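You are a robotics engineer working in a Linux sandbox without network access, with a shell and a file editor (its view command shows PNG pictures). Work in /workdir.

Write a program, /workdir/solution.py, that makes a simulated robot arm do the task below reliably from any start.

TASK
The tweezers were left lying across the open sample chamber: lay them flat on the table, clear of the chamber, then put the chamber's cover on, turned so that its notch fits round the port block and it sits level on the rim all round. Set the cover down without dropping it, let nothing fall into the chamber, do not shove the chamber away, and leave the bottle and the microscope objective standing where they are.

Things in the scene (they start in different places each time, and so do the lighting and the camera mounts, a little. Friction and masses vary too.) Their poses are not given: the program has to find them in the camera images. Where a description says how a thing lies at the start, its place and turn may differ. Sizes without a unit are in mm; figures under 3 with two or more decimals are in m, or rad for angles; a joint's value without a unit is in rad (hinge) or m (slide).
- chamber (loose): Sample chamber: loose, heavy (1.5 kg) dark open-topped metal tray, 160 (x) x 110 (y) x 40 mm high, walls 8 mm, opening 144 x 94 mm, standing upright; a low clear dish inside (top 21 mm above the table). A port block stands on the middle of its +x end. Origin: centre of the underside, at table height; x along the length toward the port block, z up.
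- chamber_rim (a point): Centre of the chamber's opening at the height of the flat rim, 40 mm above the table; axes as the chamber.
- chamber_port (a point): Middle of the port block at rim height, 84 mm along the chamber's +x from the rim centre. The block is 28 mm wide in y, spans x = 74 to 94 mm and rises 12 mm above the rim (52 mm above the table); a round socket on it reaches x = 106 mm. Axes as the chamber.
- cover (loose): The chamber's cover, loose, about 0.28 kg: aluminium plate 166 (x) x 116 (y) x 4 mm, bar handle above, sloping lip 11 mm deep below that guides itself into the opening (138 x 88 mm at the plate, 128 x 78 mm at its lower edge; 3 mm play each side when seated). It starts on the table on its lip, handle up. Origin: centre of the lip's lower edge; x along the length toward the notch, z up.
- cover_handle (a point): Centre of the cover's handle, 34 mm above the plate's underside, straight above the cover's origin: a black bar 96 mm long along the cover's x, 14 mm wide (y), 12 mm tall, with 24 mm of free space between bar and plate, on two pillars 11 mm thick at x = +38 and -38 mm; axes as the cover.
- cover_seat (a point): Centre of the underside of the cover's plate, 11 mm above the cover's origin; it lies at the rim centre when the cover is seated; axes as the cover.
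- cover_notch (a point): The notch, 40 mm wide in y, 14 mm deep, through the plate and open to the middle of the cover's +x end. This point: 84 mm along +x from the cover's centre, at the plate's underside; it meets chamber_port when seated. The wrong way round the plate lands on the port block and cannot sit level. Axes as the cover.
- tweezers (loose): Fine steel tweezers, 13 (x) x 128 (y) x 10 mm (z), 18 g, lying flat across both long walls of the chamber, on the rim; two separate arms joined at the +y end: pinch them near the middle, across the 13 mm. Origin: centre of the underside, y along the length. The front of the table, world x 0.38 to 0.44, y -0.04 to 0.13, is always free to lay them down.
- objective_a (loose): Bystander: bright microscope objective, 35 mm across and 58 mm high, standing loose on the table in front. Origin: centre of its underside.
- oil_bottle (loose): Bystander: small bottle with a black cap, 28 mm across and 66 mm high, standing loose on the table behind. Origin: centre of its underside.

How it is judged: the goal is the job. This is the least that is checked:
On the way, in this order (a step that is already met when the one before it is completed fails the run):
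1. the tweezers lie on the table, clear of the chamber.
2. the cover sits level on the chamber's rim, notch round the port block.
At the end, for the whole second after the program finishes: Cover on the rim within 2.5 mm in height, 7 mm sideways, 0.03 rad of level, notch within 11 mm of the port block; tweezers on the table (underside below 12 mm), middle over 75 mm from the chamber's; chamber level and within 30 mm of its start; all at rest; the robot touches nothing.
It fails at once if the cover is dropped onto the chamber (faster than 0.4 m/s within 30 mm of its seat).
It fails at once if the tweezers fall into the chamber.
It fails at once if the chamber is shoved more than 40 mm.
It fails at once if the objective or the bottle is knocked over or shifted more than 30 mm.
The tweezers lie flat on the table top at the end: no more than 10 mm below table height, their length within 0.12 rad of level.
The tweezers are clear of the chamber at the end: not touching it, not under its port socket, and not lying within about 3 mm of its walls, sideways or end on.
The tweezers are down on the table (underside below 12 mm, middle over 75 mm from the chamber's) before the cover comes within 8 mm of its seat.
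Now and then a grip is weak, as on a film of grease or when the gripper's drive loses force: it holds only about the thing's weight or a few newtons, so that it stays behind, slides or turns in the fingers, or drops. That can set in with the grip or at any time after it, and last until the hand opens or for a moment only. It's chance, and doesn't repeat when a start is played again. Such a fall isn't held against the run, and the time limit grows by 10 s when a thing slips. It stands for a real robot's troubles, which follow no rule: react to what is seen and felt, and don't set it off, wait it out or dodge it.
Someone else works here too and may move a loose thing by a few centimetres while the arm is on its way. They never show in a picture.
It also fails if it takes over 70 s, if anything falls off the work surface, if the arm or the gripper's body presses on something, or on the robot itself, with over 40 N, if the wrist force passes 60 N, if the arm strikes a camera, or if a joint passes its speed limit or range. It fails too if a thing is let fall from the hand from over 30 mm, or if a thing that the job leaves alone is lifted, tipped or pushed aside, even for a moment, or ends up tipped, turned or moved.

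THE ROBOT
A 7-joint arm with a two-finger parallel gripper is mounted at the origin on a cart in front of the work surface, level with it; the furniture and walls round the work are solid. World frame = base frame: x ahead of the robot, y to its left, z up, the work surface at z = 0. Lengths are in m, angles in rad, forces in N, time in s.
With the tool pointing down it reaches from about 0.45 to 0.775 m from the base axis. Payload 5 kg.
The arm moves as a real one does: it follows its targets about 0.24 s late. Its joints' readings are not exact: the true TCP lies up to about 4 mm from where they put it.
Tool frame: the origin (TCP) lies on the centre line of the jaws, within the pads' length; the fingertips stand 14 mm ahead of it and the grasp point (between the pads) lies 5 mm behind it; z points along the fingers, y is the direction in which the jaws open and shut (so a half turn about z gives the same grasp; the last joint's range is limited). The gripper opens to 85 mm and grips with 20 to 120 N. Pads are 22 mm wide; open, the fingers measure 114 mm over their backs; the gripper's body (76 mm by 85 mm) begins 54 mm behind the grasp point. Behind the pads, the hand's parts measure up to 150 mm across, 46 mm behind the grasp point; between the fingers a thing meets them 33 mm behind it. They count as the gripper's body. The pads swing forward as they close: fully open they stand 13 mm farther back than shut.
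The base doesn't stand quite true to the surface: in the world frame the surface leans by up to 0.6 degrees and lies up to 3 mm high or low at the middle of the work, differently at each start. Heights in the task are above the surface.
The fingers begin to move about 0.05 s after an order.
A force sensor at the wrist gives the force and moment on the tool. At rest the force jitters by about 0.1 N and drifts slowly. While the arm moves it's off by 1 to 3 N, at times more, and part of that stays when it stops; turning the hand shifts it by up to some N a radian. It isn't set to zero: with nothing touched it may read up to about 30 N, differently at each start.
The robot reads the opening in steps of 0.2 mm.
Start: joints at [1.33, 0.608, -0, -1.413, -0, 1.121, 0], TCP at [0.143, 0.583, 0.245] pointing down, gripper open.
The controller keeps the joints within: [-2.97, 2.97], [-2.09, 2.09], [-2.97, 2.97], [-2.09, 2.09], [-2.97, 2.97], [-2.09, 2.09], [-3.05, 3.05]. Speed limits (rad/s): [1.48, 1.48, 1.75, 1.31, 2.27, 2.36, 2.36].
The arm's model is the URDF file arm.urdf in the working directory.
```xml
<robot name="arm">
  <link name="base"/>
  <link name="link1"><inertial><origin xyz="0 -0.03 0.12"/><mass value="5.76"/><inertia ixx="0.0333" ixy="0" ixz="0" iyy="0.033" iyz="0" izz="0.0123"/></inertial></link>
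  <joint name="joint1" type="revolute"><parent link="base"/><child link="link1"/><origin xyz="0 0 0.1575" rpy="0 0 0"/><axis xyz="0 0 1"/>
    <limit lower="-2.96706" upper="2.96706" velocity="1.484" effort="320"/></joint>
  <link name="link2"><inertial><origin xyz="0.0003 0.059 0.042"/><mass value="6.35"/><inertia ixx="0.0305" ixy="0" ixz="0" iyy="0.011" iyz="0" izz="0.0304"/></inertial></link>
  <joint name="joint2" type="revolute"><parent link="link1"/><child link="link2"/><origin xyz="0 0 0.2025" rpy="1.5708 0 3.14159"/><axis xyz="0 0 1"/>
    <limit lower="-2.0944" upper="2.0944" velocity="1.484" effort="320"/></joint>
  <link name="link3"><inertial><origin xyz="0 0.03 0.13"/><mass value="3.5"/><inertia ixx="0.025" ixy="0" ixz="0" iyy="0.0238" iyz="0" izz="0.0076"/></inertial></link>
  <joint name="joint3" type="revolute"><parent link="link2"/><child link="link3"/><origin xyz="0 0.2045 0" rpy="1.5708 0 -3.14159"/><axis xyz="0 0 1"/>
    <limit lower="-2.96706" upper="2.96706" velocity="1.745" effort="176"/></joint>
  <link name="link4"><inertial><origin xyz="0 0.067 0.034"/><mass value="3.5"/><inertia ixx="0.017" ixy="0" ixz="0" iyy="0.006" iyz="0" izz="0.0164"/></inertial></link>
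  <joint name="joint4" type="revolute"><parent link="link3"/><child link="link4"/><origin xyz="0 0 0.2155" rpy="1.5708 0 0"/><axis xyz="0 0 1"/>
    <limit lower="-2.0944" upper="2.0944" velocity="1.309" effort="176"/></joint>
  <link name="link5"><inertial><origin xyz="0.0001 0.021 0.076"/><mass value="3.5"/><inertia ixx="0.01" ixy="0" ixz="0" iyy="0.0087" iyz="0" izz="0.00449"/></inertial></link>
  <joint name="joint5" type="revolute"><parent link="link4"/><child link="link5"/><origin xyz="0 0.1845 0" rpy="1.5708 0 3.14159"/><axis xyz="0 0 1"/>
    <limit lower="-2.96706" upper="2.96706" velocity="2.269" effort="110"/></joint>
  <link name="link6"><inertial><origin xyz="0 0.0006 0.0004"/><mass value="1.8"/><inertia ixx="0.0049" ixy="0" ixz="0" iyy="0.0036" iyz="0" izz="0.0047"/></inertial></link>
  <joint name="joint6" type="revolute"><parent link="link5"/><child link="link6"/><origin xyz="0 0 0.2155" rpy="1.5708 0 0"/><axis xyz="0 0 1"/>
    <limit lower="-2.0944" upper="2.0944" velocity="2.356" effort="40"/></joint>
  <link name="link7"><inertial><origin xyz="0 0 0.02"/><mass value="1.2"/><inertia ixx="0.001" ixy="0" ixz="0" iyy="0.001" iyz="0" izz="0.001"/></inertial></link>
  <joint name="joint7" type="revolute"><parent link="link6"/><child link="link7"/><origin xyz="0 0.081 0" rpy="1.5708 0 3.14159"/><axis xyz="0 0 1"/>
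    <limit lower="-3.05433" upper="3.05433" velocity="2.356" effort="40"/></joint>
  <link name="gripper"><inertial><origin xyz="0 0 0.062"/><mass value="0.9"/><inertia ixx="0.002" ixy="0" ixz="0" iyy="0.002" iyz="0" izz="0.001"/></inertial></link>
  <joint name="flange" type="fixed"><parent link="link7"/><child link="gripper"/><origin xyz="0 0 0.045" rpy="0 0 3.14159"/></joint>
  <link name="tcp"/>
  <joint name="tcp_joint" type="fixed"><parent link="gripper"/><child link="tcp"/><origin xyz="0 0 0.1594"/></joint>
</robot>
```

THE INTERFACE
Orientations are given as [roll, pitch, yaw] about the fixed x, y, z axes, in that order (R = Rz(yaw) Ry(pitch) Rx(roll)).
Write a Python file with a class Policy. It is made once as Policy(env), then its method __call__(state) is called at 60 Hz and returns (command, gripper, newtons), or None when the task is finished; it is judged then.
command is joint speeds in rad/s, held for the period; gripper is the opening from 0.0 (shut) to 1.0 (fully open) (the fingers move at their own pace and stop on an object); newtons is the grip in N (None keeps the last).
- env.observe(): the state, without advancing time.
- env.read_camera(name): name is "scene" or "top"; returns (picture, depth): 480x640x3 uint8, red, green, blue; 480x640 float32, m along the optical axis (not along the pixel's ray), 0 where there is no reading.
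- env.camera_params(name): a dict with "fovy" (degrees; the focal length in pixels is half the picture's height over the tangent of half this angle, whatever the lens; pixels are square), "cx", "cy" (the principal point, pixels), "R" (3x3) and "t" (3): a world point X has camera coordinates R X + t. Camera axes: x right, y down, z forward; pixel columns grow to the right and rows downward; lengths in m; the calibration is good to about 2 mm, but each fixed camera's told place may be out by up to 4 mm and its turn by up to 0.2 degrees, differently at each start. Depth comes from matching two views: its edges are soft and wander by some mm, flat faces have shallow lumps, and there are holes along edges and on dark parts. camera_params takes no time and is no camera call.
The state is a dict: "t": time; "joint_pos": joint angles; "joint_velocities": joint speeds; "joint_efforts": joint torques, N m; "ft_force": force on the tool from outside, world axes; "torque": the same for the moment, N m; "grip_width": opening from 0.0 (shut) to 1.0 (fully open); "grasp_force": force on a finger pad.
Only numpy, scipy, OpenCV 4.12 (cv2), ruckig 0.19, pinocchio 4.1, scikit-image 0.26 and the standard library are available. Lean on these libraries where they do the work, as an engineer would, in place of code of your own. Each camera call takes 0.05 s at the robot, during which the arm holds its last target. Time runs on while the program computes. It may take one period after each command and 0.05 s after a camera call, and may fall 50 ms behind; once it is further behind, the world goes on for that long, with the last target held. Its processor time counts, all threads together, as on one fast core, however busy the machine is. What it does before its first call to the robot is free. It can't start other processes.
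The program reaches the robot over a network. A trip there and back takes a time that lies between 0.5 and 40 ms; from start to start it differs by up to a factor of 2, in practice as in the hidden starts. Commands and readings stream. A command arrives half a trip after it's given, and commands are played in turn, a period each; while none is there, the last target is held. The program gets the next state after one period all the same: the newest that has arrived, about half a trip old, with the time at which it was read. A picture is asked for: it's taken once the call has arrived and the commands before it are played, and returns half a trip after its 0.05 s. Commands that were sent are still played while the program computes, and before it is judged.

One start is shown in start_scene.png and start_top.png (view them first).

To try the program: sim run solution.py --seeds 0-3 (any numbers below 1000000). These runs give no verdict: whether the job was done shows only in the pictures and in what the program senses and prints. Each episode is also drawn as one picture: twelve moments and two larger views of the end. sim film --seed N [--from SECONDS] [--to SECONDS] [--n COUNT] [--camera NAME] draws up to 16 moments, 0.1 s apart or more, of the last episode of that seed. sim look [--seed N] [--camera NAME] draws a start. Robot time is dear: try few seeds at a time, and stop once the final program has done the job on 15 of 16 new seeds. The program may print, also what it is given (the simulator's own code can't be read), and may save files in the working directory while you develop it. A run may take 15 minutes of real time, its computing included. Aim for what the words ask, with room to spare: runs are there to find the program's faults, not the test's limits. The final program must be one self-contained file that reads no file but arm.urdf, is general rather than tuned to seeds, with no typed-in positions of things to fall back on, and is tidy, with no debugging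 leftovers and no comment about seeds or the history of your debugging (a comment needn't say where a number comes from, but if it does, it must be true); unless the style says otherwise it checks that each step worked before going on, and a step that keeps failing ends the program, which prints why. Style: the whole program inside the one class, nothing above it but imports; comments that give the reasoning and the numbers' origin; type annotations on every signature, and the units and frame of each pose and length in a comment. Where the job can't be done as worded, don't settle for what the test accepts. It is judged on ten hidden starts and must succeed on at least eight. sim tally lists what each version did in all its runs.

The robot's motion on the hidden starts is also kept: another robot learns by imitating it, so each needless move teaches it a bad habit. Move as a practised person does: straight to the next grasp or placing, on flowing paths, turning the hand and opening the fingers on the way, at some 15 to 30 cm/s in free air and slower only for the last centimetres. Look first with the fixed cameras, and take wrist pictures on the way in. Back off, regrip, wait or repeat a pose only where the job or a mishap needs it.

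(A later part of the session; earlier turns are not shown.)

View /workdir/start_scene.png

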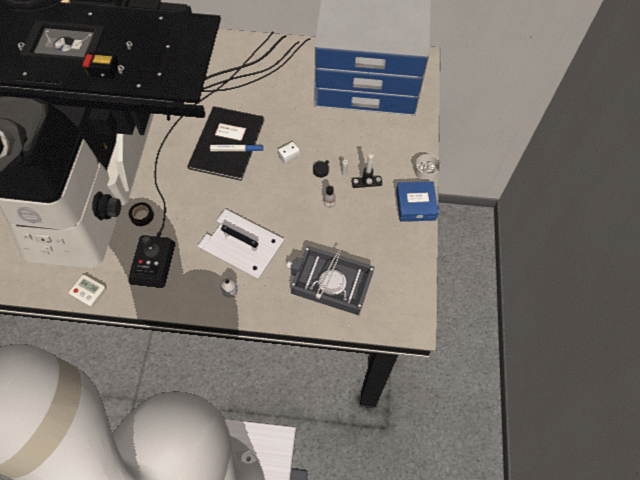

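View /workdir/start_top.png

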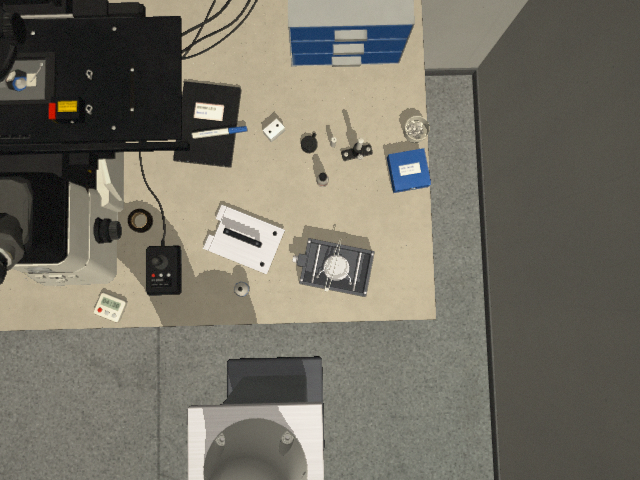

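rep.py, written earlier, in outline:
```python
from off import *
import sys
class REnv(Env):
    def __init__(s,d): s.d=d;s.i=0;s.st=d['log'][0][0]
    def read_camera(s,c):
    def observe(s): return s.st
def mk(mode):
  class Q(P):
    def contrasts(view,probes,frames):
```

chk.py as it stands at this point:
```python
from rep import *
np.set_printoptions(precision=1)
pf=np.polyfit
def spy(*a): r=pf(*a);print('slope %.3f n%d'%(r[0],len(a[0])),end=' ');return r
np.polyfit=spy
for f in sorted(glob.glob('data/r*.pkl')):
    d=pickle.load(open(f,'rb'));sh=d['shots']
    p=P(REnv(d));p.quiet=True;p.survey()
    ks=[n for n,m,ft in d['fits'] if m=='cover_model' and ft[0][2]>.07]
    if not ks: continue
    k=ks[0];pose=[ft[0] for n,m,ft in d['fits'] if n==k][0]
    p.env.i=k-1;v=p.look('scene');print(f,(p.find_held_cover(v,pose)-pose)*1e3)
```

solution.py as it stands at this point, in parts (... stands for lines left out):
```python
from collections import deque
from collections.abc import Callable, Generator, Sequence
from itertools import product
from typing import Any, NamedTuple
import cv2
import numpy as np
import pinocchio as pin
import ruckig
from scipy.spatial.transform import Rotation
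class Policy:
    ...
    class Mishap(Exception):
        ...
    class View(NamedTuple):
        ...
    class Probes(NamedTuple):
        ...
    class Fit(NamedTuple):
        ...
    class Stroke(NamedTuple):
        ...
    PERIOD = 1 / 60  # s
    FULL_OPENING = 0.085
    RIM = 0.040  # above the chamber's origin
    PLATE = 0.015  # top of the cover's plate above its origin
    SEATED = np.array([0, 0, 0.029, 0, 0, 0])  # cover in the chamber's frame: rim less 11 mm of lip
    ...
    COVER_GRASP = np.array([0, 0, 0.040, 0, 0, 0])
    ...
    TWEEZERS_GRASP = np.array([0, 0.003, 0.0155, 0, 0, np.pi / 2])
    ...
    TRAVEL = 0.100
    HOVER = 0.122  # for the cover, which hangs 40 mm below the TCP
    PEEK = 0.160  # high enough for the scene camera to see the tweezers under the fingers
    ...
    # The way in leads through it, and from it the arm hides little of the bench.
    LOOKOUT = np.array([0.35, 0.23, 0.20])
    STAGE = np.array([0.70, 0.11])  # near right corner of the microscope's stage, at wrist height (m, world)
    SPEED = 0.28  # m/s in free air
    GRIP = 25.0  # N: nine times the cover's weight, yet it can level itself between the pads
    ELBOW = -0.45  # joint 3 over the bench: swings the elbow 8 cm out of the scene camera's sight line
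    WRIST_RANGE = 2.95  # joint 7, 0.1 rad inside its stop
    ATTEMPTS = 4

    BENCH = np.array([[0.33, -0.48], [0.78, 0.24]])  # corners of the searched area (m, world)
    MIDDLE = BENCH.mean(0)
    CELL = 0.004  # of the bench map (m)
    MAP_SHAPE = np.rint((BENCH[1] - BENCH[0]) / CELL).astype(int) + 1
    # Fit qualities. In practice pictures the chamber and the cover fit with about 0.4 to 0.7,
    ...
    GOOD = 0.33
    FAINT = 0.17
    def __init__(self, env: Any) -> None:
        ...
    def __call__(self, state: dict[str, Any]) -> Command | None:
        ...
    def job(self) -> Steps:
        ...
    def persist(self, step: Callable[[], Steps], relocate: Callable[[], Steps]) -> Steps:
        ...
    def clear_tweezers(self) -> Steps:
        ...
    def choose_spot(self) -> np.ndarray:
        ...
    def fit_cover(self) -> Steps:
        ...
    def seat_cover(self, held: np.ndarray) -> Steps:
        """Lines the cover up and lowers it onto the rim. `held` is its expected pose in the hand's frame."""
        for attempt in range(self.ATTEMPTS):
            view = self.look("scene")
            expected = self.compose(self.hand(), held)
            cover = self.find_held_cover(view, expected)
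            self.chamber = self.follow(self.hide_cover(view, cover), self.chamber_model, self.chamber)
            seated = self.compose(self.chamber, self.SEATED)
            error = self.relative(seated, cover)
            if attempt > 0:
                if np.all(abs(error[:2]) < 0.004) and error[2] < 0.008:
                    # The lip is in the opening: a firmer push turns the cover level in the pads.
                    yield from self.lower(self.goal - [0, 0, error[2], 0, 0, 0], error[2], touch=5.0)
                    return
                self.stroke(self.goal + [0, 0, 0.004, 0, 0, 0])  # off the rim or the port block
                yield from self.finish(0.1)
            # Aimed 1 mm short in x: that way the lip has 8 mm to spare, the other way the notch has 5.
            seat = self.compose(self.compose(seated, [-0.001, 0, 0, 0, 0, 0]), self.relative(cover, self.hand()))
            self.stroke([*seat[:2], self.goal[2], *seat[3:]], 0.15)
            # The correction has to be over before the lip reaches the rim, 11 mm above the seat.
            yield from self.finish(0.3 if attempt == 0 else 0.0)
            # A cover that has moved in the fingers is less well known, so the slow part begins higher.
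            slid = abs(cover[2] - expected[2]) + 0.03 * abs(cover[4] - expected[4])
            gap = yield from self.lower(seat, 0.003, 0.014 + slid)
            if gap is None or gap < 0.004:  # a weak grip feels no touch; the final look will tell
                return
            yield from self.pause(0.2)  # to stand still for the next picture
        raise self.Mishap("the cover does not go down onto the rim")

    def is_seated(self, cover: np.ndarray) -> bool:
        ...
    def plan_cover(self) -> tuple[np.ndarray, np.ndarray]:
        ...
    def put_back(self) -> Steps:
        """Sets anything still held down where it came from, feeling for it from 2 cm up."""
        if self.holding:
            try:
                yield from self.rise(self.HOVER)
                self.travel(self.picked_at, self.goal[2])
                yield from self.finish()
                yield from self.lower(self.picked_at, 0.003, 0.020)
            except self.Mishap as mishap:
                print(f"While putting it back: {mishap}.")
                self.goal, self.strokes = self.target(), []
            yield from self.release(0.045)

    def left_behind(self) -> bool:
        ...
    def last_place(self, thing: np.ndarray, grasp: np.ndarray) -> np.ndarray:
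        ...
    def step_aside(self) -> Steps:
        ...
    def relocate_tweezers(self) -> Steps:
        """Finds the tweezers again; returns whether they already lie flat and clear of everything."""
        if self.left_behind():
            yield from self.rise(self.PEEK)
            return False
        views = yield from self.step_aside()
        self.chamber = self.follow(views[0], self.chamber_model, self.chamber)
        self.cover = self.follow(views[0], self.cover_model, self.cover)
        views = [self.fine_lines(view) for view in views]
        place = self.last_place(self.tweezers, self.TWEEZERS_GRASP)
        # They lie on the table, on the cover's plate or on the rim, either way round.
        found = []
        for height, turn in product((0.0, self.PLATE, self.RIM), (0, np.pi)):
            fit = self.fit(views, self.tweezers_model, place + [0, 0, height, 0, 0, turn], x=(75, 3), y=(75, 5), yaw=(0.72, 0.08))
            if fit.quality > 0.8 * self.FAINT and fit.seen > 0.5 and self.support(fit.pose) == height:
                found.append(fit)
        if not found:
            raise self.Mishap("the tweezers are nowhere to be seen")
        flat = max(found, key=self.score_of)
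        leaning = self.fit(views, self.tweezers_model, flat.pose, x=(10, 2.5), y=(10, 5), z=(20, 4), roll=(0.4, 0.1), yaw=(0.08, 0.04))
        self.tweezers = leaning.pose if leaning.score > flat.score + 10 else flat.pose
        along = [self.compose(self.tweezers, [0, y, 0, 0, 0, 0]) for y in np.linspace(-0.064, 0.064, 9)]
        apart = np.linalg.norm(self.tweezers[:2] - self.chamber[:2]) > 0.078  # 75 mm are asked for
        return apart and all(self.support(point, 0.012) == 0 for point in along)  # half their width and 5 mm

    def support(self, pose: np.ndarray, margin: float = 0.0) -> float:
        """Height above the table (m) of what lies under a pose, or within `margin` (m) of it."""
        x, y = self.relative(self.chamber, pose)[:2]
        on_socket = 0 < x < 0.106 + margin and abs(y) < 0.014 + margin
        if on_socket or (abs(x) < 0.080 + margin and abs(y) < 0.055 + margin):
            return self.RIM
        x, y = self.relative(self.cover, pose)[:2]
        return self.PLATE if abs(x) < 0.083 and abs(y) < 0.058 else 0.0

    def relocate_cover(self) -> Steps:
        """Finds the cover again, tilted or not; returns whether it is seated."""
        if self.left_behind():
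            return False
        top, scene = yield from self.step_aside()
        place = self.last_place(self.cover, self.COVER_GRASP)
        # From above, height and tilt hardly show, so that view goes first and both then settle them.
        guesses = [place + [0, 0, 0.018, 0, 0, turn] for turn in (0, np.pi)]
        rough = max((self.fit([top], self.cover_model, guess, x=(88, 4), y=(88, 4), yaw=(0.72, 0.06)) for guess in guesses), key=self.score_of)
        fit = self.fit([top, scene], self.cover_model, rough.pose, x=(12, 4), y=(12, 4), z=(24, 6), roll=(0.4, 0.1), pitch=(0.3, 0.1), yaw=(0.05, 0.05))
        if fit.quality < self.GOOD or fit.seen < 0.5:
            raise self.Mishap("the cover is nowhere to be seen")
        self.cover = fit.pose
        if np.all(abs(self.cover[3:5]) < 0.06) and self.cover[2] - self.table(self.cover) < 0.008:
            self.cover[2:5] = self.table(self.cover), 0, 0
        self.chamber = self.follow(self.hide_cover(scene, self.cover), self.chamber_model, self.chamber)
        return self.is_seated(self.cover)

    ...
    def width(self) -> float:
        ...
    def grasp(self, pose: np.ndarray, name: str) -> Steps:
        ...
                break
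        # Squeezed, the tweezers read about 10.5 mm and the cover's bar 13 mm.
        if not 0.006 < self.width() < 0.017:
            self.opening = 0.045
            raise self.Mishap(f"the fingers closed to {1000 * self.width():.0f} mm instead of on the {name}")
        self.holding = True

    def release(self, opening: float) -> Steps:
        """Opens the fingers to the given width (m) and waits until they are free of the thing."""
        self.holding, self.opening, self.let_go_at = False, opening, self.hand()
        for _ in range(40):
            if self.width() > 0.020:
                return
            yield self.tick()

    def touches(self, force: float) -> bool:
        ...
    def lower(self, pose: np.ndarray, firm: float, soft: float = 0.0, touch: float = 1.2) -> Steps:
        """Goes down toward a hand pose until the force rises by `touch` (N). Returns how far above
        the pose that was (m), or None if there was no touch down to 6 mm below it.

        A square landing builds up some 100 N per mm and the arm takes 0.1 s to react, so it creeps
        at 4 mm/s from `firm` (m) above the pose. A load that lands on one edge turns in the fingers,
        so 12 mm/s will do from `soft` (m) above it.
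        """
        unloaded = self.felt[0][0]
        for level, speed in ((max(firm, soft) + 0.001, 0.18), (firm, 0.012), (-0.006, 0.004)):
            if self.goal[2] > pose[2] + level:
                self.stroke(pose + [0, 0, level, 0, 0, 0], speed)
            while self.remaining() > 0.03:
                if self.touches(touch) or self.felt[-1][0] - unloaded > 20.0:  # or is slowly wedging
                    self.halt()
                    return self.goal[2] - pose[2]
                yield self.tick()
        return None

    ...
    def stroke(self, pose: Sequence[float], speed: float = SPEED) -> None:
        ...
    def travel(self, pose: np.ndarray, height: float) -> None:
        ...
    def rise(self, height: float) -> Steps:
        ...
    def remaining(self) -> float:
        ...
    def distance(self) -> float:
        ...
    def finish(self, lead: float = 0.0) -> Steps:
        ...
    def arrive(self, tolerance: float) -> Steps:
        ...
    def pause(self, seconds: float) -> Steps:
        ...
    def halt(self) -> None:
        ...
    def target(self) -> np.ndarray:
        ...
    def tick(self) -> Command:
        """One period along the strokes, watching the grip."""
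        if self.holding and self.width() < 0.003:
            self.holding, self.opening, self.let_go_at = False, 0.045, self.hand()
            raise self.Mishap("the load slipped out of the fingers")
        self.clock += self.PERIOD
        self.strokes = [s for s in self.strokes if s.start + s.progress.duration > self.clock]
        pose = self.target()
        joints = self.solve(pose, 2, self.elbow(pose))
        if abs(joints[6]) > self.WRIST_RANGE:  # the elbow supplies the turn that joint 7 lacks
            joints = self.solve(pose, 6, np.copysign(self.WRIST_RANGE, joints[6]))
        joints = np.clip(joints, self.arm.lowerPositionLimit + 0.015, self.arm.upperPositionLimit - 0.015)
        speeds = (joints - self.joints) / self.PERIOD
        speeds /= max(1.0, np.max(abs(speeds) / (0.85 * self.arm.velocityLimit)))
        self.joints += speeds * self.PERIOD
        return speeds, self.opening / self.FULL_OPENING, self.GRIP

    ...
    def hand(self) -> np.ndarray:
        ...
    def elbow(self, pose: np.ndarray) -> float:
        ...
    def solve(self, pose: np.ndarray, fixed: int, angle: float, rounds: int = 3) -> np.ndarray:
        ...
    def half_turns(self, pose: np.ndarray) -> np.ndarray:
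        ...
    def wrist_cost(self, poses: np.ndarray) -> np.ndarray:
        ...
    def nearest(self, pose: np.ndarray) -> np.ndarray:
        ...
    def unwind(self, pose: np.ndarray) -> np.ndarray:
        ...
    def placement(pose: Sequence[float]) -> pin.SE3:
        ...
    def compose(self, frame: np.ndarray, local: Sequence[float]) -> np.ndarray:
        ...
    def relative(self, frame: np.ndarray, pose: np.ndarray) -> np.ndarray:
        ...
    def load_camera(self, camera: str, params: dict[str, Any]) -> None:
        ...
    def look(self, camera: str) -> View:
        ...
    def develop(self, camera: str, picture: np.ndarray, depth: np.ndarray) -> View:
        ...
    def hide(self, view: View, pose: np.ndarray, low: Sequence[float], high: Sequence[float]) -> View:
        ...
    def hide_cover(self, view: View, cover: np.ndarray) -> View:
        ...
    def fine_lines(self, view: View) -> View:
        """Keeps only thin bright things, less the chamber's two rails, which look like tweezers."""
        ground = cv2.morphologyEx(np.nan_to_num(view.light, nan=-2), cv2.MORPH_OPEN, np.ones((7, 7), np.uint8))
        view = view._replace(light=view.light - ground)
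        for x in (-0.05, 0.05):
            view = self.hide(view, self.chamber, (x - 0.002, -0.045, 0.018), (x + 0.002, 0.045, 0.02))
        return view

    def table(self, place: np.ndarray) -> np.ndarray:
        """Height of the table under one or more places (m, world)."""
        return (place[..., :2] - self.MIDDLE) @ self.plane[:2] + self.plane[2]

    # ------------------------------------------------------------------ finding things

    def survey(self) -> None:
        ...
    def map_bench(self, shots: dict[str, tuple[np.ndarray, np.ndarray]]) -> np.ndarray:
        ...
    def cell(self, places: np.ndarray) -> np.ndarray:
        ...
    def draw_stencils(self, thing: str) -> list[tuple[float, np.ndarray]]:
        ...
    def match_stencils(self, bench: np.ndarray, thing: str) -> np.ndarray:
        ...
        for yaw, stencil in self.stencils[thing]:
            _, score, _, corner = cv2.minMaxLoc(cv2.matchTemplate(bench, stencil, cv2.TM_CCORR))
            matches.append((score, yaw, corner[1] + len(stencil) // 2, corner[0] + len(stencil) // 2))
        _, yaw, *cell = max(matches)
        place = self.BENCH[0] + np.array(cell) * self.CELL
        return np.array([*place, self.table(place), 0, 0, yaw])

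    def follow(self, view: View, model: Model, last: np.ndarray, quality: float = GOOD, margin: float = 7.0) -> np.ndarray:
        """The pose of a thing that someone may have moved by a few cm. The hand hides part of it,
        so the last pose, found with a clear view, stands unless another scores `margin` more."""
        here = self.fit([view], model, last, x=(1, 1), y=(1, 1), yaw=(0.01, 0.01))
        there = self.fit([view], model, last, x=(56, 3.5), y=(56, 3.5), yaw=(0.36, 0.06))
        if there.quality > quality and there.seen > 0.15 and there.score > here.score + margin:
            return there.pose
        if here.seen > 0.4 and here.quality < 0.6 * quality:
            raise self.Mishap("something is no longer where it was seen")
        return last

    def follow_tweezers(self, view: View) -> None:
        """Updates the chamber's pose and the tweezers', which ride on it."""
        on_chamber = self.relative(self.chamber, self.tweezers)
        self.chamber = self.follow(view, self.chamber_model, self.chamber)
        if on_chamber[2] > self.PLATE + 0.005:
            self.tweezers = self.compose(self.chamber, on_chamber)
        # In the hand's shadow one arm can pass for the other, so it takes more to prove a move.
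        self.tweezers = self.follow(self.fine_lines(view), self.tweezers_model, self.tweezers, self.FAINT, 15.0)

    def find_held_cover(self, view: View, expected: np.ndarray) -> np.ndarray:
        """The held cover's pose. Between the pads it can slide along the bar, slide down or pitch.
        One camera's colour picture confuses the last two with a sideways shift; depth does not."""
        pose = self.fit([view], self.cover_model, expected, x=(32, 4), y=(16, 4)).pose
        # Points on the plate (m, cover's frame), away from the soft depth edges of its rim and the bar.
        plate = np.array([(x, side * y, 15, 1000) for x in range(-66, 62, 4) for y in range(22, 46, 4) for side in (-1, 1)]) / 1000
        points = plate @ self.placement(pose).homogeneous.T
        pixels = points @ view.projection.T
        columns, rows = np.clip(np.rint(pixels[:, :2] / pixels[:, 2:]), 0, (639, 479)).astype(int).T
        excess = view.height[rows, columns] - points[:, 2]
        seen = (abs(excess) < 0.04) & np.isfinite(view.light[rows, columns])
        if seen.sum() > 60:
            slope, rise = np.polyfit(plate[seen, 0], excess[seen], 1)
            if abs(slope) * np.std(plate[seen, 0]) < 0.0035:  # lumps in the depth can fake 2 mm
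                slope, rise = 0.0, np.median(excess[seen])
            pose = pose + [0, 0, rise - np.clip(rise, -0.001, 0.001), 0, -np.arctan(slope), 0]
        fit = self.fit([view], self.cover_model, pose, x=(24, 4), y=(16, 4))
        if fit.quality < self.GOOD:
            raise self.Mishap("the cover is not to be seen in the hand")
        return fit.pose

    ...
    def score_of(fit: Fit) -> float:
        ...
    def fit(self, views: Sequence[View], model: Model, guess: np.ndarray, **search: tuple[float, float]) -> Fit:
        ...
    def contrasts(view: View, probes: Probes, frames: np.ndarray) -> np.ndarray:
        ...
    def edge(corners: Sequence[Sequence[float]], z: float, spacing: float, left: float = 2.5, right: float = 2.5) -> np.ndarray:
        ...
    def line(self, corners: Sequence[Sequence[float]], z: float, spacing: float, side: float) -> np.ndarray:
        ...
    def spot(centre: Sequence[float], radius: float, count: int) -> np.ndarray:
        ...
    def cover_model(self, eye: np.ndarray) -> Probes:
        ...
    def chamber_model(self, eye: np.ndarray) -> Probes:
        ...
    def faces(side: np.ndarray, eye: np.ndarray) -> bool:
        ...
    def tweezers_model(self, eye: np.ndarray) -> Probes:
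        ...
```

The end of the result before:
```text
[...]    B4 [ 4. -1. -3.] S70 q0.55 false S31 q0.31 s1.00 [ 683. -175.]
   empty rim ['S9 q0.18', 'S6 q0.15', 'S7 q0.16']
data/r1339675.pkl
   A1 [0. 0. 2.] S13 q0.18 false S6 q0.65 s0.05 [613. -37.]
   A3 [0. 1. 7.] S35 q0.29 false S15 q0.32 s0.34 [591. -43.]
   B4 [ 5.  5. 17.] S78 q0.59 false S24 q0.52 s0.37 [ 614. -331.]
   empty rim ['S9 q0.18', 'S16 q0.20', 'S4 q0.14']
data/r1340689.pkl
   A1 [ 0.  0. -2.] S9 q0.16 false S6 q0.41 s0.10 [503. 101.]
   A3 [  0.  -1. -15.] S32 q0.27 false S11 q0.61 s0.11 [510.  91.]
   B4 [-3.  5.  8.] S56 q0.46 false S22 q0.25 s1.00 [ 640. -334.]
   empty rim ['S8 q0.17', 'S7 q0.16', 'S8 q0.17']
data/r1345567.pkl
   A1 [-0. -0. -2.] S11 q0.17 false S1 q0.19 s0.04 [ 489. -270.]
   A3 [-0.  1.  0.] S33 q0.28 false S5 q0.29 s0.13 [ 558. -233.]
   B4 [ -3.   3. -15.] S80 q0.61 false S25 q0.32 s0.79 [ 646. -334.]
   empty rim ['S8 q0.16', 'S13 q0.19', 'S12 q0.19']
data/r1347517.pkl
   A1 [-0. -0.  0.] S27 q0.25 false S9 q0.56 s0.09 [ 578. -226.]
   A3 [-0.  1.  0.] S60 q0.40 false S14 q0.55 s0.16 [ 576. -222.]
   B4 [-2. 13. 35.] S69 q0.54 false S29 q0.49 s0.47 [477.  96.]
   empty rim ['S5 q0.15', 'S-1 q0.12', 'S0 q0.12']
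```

```bash
cd /workdir; python - <<'E'
exec(open('ed.py').read())
between("        views = [self.fine_lines(view) for view in views]\n        place","        along = [","""        self.tweezers = self.find_fallen_tweezers(views, self.last_place(self.tweezers, self.TWEEZERS_GRASP))
""")
R("    def support(self",'''    def find_fallen_tweezers(self, views: Sequence[View], place: np.ndarray) -> np.ndarray:
        """The tweezers' pose near a pose on the table. They may lie on the table, the rim or the cover."""
        lines = [self.fine_lines(view) for view in views]
        marks = [self.hide(self.faint_marks(view), self.chamber, (-0.085, -0.06, 0), (0.11, 0.06, 0.045)) for view in views]
        on_table = [self.hide(view, self.cover, (-0.088, -0.063, 0), (0.088, 0.063, 0.02)) for view in marks]
        on_cover = [self.hide(view, self.cover, (-0.053, -0.012, 0.015), (0.053, 0.012, 0.051)) for view in marks]  # less the bar
        # The scores asked for lie between those of the tweezers and of clutter in practice pictures.
        for height, pictures, model, score in (
            (0.0, on_table, self.tweezers_streak, 38),
            (self.RIM, lines, self.tweezers_model, 22),
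            (self.PLATE, on_cover, self.tweezers_streak, 38),
        ):
            guesses = [place + [0, 0, height, 0, 0, turn] for turn in (0, np.pi)]
            flat = max((self.fit(pictures, model, guess, x=(75, 3), y=(75, 5), yaw=(0.8, 0.08)) for guess in guesses), key=self.score_of)
            if flat.score < score or self.support(flat.pose) != height:
                continue
            if height == self.RIM:  # one end may have dipped into the chamber
                leaning = self.fit(pictures, model, flat.pose, x=(10, 2.5), y=(10, 5), z=(20, 4), roll=(0.4, 0.1), yaw=(0.08, 0.04))
                if leaning.score > flat.score + 12:
                    return leaning.pose
            return flat.pose
        raise self.Mishap("the tweezers are nowhere to be seen")

    def support(self''')
R("    def table(self",'''    def faint_marks(self, view: View) -> View:
        """Amplifies whatever differs from its surroundings: steel on a pale ground hardly shows."""
        grey = np.clip(100 * np.nan_to_num(view.light) + 200, 0, 255).astype(np.uint8)  # wide medians need bytes
        ground = cv2.medianBlur(grey, 9).astype(np.float32) / 100 - 2
        return view._replace(light=4 * cv2.GaussianBlur(abs(view.light - ground), (3, 3), 0.7))

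    def table(self''')
s+='''
    def tweezers_streak(self, eye: np.ndarray) -> Probes:
        """The tweezers among faint_marks(): one streak with plain ground to either side."""
        flanks = [self.edge([(s * 4, 62), (s * 5, 15), (s * 4.5, -12), (s * 2, -60)], 6, 3, 0, -s * 9) for s in (-1, 1)]
        return self.Probes(np.concatenate(flanks))
'''
R("""                if self.touches(touch) or self.felt[-1][0] - unloaded > 20.0:  # or is slowly wedging
""","""                near = self.felt[-1][1] - pose[2] < slow + 0.003  # higher up the sensor errs by some N
                wedged = self.felt[-1][0] - unloaded > 20.0  # a slow rise escapes touches()
                if wedged or self.touches(touch if near else 5.0):
""")
R("unloaded = self.felt[0][0]","slow, unloaded = max(firm, soft), self.felt[0][0]")
R("((max(firm, soft) + 0.001, 0.18)","((slow + 0.001, 0.18)")
between("    def follow(self","    def follow_tweezers",'''    def follow(self, view: View, model: Model, last: np.ndarray, faint: bool = False) -> np.ndarray:
        """The pose of a thing that someone may have moved by a few cm. The hand hides part of it,
        so the last pose, found with a clear view, stands unless another is plainly better.
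        A faint thing takes more proof: in the hand's shadow, clutter has beaten it by a score of 12."""
        quality, seen, margin = (self.FAINT, 0.6, 15) if faint else (self.GOOD, 0.15, 7)
        here = self.fit([view], model, last, x=(1, 1), y=(1, 1), yaw=(0.01, 0.01))
        there = self.fit([view], model, last, x=(56, 3.5), y=(56, 3.5), yaw=(0.36, 0.06))
        if there.quality > quality and there.seen > seen and there.score > here.score + margin:
            return there.pose
        if here.seen > 0.4 and here.quality < 0.5 * quality:
            raise self.Mishap("something is no longer where it was seen")
        return last

''')
between("        if on_chamber[2] >","    def find_held_cover",'''        if on_chamber[2] > self.PLATE + 0.005:  # anywhere lower they have only just been searched for
            self.tweezers = self.follow(self.fine_lines(view), self.tweezers_model, self.compose(self.chamber, on_chamber), True)

''')
between("        if self.holding and self.width() < 0.003","        self.clock += ","""        if self.holding:
            self.watch_grip()
""")
R("    def release(self",'''    def watch_grip(self) -> None:
        """Raises a mishap if the load is gone, or if the grip goes slack while letting go is still
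        harmless. Later on a slack grip is kept, as it may yet hold or recover."""
        hand = self.hand()
        gone = self.width() < 0.003
        slack = self.state["grasp_force"] < 0.15 * self.GRIP and np.linalg.norm((hand - self.picked_at)[:3]) < 0.002
        if gone or slack:
            self.holding, self.opening, self.let_go_at = False, 0.045, hand
            if slack:
                self.halt()
            raise self.Mishap("the load slipped out of the fingers" if gone else "the grip went slack")

    def release(self''')
R("    ATTEMPTS = 4","    ATTEMPTS = 5")
R("for attempt in range(self.ATTEMPTS):","for attempt in range(3):")
R("""        if self.left_behind():
            yield from self.rise(self.PEEK)
            return False""","""        if self.left_behind():
            yield from self.rise(self.PEEK)
            return False""")
save()
E
cat > fal.py <<'E'
from rep import *
for f in sorted(glob.glob('data/r*.pkl')):
    d=pickle.load(open(f,'rb'));sh=d['shots']
    ks=[k for k in range(2,len(sh)) if sh[k][0]=='top']
    if not ks: continue
    p=P(REnv(d));p.quiet=True;p.survey();tw=p.tweezers;p.env.i=ks[0];V=[p.look('top'),p.look('scene')]
    p.cover=p.follow(V[0],p.cover_model,p.cover)
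    true=max([ft for n,m,ft in d['fits'] if n==ks[0]+2 and m[0]=='t'][:2],key=lambda f:f[1])[0]
    t=time.process_time();print(f,p.find_fallen_tweezers(V,true+[.03,-.02,0,0,0,.3])-true,time.process_time()-t)
    V=[p.develop(c,*sh[i][1]) for i,c in enumerate(('top','scene'))];p.survey.__func__;p.env.i=0;p.survey()
    t=time.process_time();print('  rim',p.find_fallen_tweezers(V,p.tweezers+[.02,-.02,-.04,0,0,.3])-p.tweezers,time.process_time()-t)
E
python fal.py; cat solution.py dbg.txt > dev.py; sim run dev.py --seeds 24-29 | grep -v drawn
```

```text
data/r1329235.pkl [-0.0002 -0.004   0.      0.      0.      0.    ] 0.29376219300000006
  rim [ 0.     -0.0002  0.      0.      0.     -0.    ] 0.7411244350000001
data/r1339675.pkl [-0.006   0.0038  0.      0.      0.      0.015 ] 0.305001227
  rim [ 0.0833 -0.1006 -0.04    0.      0.      3.8366] 0.30863746800000014
data/r1340689.pkl [-0.0048 -0.0022  0.      0.      0.      0.005 ] 0.291445081
  rim [ 0.0001 -0.      0.      0.      0.     -0.005 ] 0.771224428
data/r1345567.pkl [-0.0027  0.0025  0.      0.      0.     -0.015 ] 0.29465639299999946
  rim [ 0.0001 -0.0004  0.      0.      0.      0.    ] 0.7126247750000001
data/r1347517.pkl [0.0024 0.0165 0.     0.     0.     3.1766] 0.2918344519999998
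  rim [ 0.0003 -0.0002  0.      0.      0.     -0.    ] 0.7454240079999988
seed 24: ran (20.79 s, 0.42 s of it while the program computed)
  peaks (forces smoothed over 0.04 s; joint_speed as a share of its limit): {'wrist_N': 7.61, 'joint_speed': 0.77}; upsets: ['cover was moved 35 mm at 3.1 s']
  printed:
    /workdir/data/r1339675.pkl
    9.32 lower gap 2.4
    11.46 cover d [-32 -15   0   0   0  -4] S52 q0.65 s0.88
    15.96 cover d [1 8 0 0 0 0] S41 q0.66 s0.67
    15.96 cover d [0 0 0 0 0 0] S41 q0.66 s0.67
    18.39 lower gap 1.3
    19.48 cover d [-1 -1  0  0  0 -6] S53 q0.75 s0.73
    Done: the tweezers are on the table and the cover is seated.
seed 25: ran (20.38 s, 0.41 s of it while the program computed)
  peaks (forces smoothed over 0.04 s; joint_speed as a share of its limit): {'wrist_N': 8.18, 'joint_speed': 0.59}
  printed:
    /workdir/data/r1350029.pkl
    9.08 lower gap 0.7
    11.23 cover d [ 0  0  0  0  0 -7] S54 q0.72 s0.80
    15.18 cover d [-2 -1  0  0  0  0] S43 q0.70 s0.65
    15.18 cover d [0 0 0 0 0 0] S43 q0.70 s0.65
    17.93 lower gap -0.1
    19.07 cover d [ 0  0  0  0  0 -9] S53 q0.77 s0.73
    Done: the tweezers are on the table and the cover is seated.
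seed 26: ran (19.97 s, 0.4 s of it while the program computed)
  peaks (forces smoothed over 0.04 s; joint_speed as a share of its limit): {'wrist_N': 9.13, 'joint_speed': 0.69}
  printed:
    /workdir/data/r1340689.pkl
    8.58 lower gap 1.5
    10.80 cover d [1 0 0 0 0 0] S49 q0.64 s0.84
    14.88 cover d [-6  0  0  0  0  0] S44 q0.72 s0.65
    14.88 cover d [0 0 0 0 0 0] S44 q0.72 s0.65
    17.52 lower gap 0.3
    18.66 cover d [-1  0  0  0  0  9] S53 q0.75 s0.75
    Done: the tweezers are on the table and the cover is seated.
seed 27: ran (25.35 s, 0.57 s of it while the program computed)
  peaks (forces smoothed over 0.04 s; joint_speed as a share of its limit): {'wrist_N': 7.82, 'joint_speed': 0.57}; upsets: ['cover was moved 32 mm at 2.6 s']
  printed:
    /workdir/data/r1361651.pkl
    Attempt 1 at 5.8 s: the grip went slack.
    6.62 tweez d [ 4  2  0  0  0 34] S18 q0.41 s0.58
    12.73 lower gap 1.5
    15.11 cover d [-27  18   0   0   0  -7] S43 q0.62 s0.75
    20.20 cover d [5 3 0 0 0 0] S36 q0.67 s0.58
    20.20 cover d [0 0 0 0 0 0] S36 q0.67 s0.58
    22.82 lower gap 0.6
    23.98 cover d [ -1  -1   0   0   0 -13] S42 q0.67 s0.68
    Done: the tweezers are on the table and the cover is seated.
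seed 28: ran (20.41 s, 0.45 s of it while the program computed)
  peaks (forces smoothed over 0.04 s; joint_speed as a share of its limit): {'wrist_N': 10.06, 'joint_speed': 0.61}
  printed:
    /workdir/data/r1319759.pkl
    8.93 lower gap 2.9
    11.37 cover d [0 0 0 0 0 7] S37 q0.61 s0.67
    15.18 cover d [2 5 0 0 0 0] S30 q0.63 s0.52
    15.18 cover d [-2  0  0  0  0  0] S30 q0.60 s0.56
    17.94 lower gap -0.1
    19.09 cover d [ 0  1  0  0  0 -9] S42 q0.66 s0.68
    Done: the tweezers are on the table and the cover is seated.
seed 29: ran (19.93 s, 0.39 s of it while the program computed)
  peaks (forces smoothed over 0.04 s; joint_speed as a share of its limit): {'wrist_N': 8.28, 'joint_speed': 0.49}
  printed:
    /workdir/data/r1336072.pkl
    8.75 lower gap 2.3
    10.82 cover d [0 0 0 0 0 4] S47 q0.67 s0.74
    10.82 chamb d [ 5 -5  0  0  0 -8] S8 q0.77 s0.08
    14.68 cover d [ 0 -1  0  0  0  0] S33 q0.65 s0.55
    14.68 cover d [0 0 0 0 0 0] S33 q0.65 s0.55
    17.51 lower gap -0.5
    18.62 cover d [-1  0  0  0  0 -9] S43 q0.68 s0.68
    Done: the tweezers are on the table and the cover is seated.
6 run
```

```bash
cd /workdir; python - <<'E'
exec(open('ed.py').read())
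R("""            (0.0, on_table, self.tweezers_streak, 38),
            (self.RIM, lines, self.tweezers_model, 22),
""","""            (self.RIM, lines, self.tweezers_model, 22),
            (0.0, on_table, self.tweezers_streak, 38),
""")
R("""            if flat.score < score or self.support(flat.pose) != height:
""","""            clutter = height == 0 and self.taken[tuple(self.cell(flat.pose[:2]))]
            if flat.score < score or clutter or self.support(flat.pose) != height:
""")
R("lie on the table, the rim or the cover","lie on the rim, the table or the cover")
save()
E
python fal.py | grep rim
cat > inj.txt <<'E'

_Dbg = Policy
class Policy(_Dbg):
    did = False
    def seat_cover(s, held):
        if not s.did:
            s.did = True
            k = int(s.name[-5]) % 3
            off = [[.012, .018, 0, 0, 0, .25], [0, -.062, 0, 0, 0, .1], [-.05, .01, 0, 0, 0, -.3]][int(open('/workdir/mode').read())]
            to = s.compose(s.compose(s.compose(s.chamber, s.SEATED), off), s.relative(s.compose(s.hand(), held), s.hand()))
            s.travel(to, s.goal[2]); yield from s.finish()
            yield from s.lower(to, .003, .028)
            yield from s.release(.045); yield from s.pause(.6)
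            raise s.Mishap('INJECTED')
        yield from super().seat_cover(held)
E
cat solution.py dbg.txt inj.txt > inj.py; for m in 0 1 2; do echo $m > mode; sim run inj.py --seeds $((25+m+(m>1))) ; done
```

```text
  rim [ 0.     -0.0002  0.      0.      0.     -0.    ] 0.49227628899999987
  rim [ 0.0001 -0.0004  0.      0.      0.      0.    ] 0.47430869200000014
  rim [ 0.0003 -0.0002  0.      0.      0.     -0.    ] 0.4873194180000002
seed 25: ran (30.39 s, 1.48 s of it while the program computed)
  peaks (forces smoothed over 0.04 s; joint_speed as a share of its limit): {'wrist_N': 8.19, 'joint_speed': 0.59}
  printed:
    /workdir/data/r1350029.pkl
    9.14 lower gap 0.7
    11.29 cover d [ 0  0  0  0  0 -7] S54 q0.72 s0.80
    17.22 lower gap 21.7
    Attempt 1 at 18.0 s: INJECTED.
    19.95 cover d [ 4 -4  0  0  0 60] S59 q0.64 s1.00
    19.95 cover d [ 4 -5  0  0  0 60] S37 q0.45 s1.00
    19.95 cover d [   0   -1   23  -44 -150    6] S127 q0.68 s1.00
    22.31 cover d [0 1 0 0 0 4] S42 q0.72 s0.62
    25.06 cover d [-2  0  0  0  0  0] S39 q0.68 s0.61
    25.06 cover d [ 0 -1  0  0  0  0] S39 q0.67 s0.62
    27.88 lower gap 0.4
    29.02 cover d [ 0  0  0  0  0 -9] S53 q0.77 s0.73
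    Done: the tweezers are on the table and the cover is seated.
seed 25 drawn, picture: /workdir/pics/film_48_25.png
1 run
seed 26: ran (34.52 s, 1.52 s of it while the program computed)
  peaks (forces smoothed over 0.04 s; joint_speed as a share of its limit): {'wrist_N': 11.41, 'joint_speed': 0.69}
  printed:
    /workdir/data/r1340689.pkl
    8.60 lower gap 1.5
    10.82 cover d [1 0 0 0 0 0] S49 q0.64 s0.84
    17.77 lower gap 11.3
    Attempt 1 at 18.5 s: INJECTED.
    20.68 cover d [  49  -32    0    0    0 -105] S57 q0.63 s1.00
    20.68 cover d [  50  -29    0    0    0 -105] S39 q0.46 s1.00
    20.68 cover d [  3   1 -20  -6  19   3] S125 q0.68 s1.00
    23.39 cover d [-1  0  0  0  0 15] S50 q0.73 s0.73
    Attempt 2 at 25.5 s: the load slipped out of the fingers.
    25.89 cover d [-4  2  0  0  0  0] S47 q0.66 s0.77
    29.19 cover d [-5  2  0  0  0  0] S44 q0.71 s0.66
    29.19 cover d [0 0 0 0 0 0] S44 q0.71 s0.66
    32.01 lower gap -0.2
    33.14 cover d [-1 -1  0  0  0  3] S53 q0.75 s0.75
    Done: the tweezers are on the table and the cover is seated.
seed 26 drawn, picture: /workdir/pics/film_49_26.png
1 run
seed 28: ran (31.33 s, 1.37 s of it while the program computed)
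  peaks (forces smoothed over 0.04 s; joint_speed as a share of its limit): {'wrist_N': 17.46, 'joint_speed': 0.61}
  printed:
    /workdir/data/r1319759.pkl
    8.88 lower gap 3.0
    11.32 cover d [0 0 0 0 0 7] S37 q0.61 s0.67
    18.07 lower gap 10.4
    Attempt 1 at 18.8 s: INJECTED.
    20.95 cover d [  6   5   0   0   0 -23] S64 q0.69 s1.00
    20.95 cover d [  6   5   0   0   0 -19] S41 q0.49 s1.00
    20.95 cover d [-3 -1 21 50 88  6] S132 q0.70 s1.00
    23.38 cover d [ 0  0  0  0  0 -4] S37 q0.63 s0.64
    26.19 cover d [0 5 0 0 0 0] S28 q0.58 s0.54
    26.19 cover d [0 0 0 0 0 0] S28 q0.58 s0.54
    28.82 lower gap 1.2
    29.97 cover d [  0   0   0   0   0 -12] S42 q0.65 s0.69
    Done: the tweezers are on the table and the cover is seated.
seed 28 drawn, picture: /workdir/pics/film_50_28.png
1 run
```

```bash
cd /workdir; python - <<'E'
exec(open('ed.py').read())
R("""        rough = max((self.fit([top], self.cover_model, guess, x=(88, 4), y=(88, 4), yaw=(0.72, 0.06)) for guess in guesses), key=self.score_of)
""","""        for reach in (64, 140):  # mm; the wide search is slow, and needed only if it skidded off the chamber
            rough = max((self.fit([top], self.cover_model, guess, x=(reach, 4), y=(reach, 4), yaw=(0.78, 0.06)) for guess in guesses), key=self.score_of)
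            if rough.quality > 0.5:
                break
""")
save()
E
cat > inj.txt <<'E'

_Dbg = Policy
MODE = int(open('/workdir/mode').read())
class Policy(_Dbg):
    did = False
    def lower(s, pose, firm, soft=0., touch=1.2):
        if MODE == 0 and soft > .013 and not s.did:
            s.did = True; pose = pose + [.010, .008, 0, 0, 0, 0]; s.travel(pose, s.goal[2]); yield from s.finish()
        if MODE >= 2 and not s.did:
            s.did = True
            yield from super().lower(pose, .004, .012); yield from s.release(.03); yield from s.pause(.3); raise s.Mishap('INJECTED')
        return (yield from super().lower(pose, firm, soft, touch))
    def grasp(s, pose, name):
        if MODE == 1 and name == 'cover': pose = pose + [0, 0, .009, 0, 0, 0]
        yield from super().grasp(pose, name)
    def choose_spot(s):
        if MODE == 2 and not s.did: return s.nearest(s.compose(s.cover, [0, .04, .0305, 0, 0, .1]))
        if MODE == 3 and not s.did: return s.nearest(s.compose(s.chamber, [-.02, 0, .0555, 0, 0, 1.57 + .5]))
        return super().choose_spot()
E
cat solution.py dbg.txt inj.txt > inj.py; for m in 0 1 2 3; do echo $m > mode; sim run inj.py --seeds $((21+m)) | grep -v "1 run\|data/r" ; done
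```

```text
seed 21: ran (27.41 s, 0.57 s of it while the program computed)
  peaks (forces smoothed over 0.04 s; joint_speed as a share of its limit): {'wrist_N': 12.79, 'joint_speed': 0.52}
  printed:
    Attempt 1 at 5.2 s: the grip went slack.
    6.06 tweez d [  6   7   0   0   0 -26] S21 q0.37 s0.78
    11.45 lower gap 2.8
    14.73 cover d [1 0 0 0 0 4] S40 q0.63 s0.70
    14.73 chamb d [   3  -59    0    0    0 -292] S3 q0.49 s0.06
    19.12 cover d [3 5 0 0 0 0] S33 q0.67 s0.52
    19.12 cover d [-1 -1  0  0  0  0] S33 q0.67 s0.52
    20.44 lower gap 19.4
    20.73 cover d [2 5 0 0 0 0] S32 q0.66 s0.53
    20.73 cover d [0 0 0 0 0 0] S32 q0.66 s0.53
    22.84 lower gap 4.5
    23.12 cover d [2 5 0 0 0 0] S33 q0.68 s0.52
    23.12 cover d [0 0 0 0 0 0] S33 q0.68 s0.52
    23.12 chamb d [-3  9  0  0  0 45] S12 q0.70 s0.14
    24.98 lower gap -1.7
    26.10 cover d [ 0  0  0  0  0 -3] S44 q0.68 s0.70
    Done: the tweezers are on the table and the cover is seated.
seed 21 drawn, picture: /workdir/pics/film_51_21.png
seed 22: ran (20.87 s, 0.47 s of it while the program computed)
  peaks (forces smoothed over 0.04 s; joint_speed as a share of its limit): {'wrist_N': 16.07, 'joint_speed': 0.73}
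  printed:
    3.77 tweez d [ -1   6   0   0   0 113] S15 q0.32 s0.72
    9.21 lower gap 1.5
    10.91 cover d [0 0 0 0 0 0] S48 q0.63 s0.82
    15.23 cover d [-5  2  0  0  0  0] S45 q0.64 s0.76
    15.23 cover d [3 0 0 0 0 0] S45 q0.64 s0.76
    17.60 lower gap 4.3
    17.88 cover d [-5  2  0  0  0  0] S47 q0.66 s0.77
    17.88 cover d [3 0 0 0 0 0] S48 q0.67 s0.76
    18.47 lower gap 2.9
    19.55 cover d [ 1  0  0  0  0 -6] S50 q0.67 s0.81
    Done: the tweezers are on the table and the cover is seated.
seed 22 drawn, picture: /workdir/pics/film_52_22.png
seed 23: stopped at 7.95 s: the force at the wrist passed 60 N (7.95 s, 0.3 s of it while the program computed)
  peaks (forces smoothed over 0.04 s; joint_speed as a share of its limit): {'wrist_N': 72.06, 'joint_speed': 0.53}; upsets: ['cover was moved 27 mm at 3.2 s']
  printed:
seed 23 drawn, picture: /workdir/pics/film_53_23.png
seed 24: ran (32.13 s, 1.04 s of it while the program computed)
  peaks (forces smoothed over 0.04 s; joint_speed as a share of its limit): {'wrist_N': 7.15, 'joint_speed': 0.74}; upsets: ['cover was moved 35 mm at 3.1 s']
  printed:
    9.02 lower gap 1.0
    Attempt 1 at 9.5 s: INJECTED.
    12.52 cover d [-31 -14   0   0   0  -4] S45 q0.52 s1.00
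    12.52 tweez d [  85   28    0    0    0 -175] S12 q0.19 s0.80
    12.52 tweez d [6 6 0 0 0 0] S31 q0.27 s0.98
    12.52 tweez d [-4  1  7 44  0  5] S38 q0.30 s0.97
    15.39 tweez d [ -34  -43    0    0    0 -319] S11 q0.25 s0.80
    20.44 lower gap 2.6
    22.80 cover d [ 0 -1  0  0  0  8] S47 q0.63 s0.82
    27.02 cover d [2 9 0 0 0 0] S40 q0.65 s0.68
    27.02 cover d [0 0 0 0 0 0] S40 q0.65 s0.68
    29.68 lower gap 0.7
    30.77 cover d [-2 -2  0  0  0 -6] S53 q0.75 s0.73
    Done: the tweezers are on the table and the cover is seated.
seed 24 drawn, picture: /workdir/pics/film_54_24.png
```

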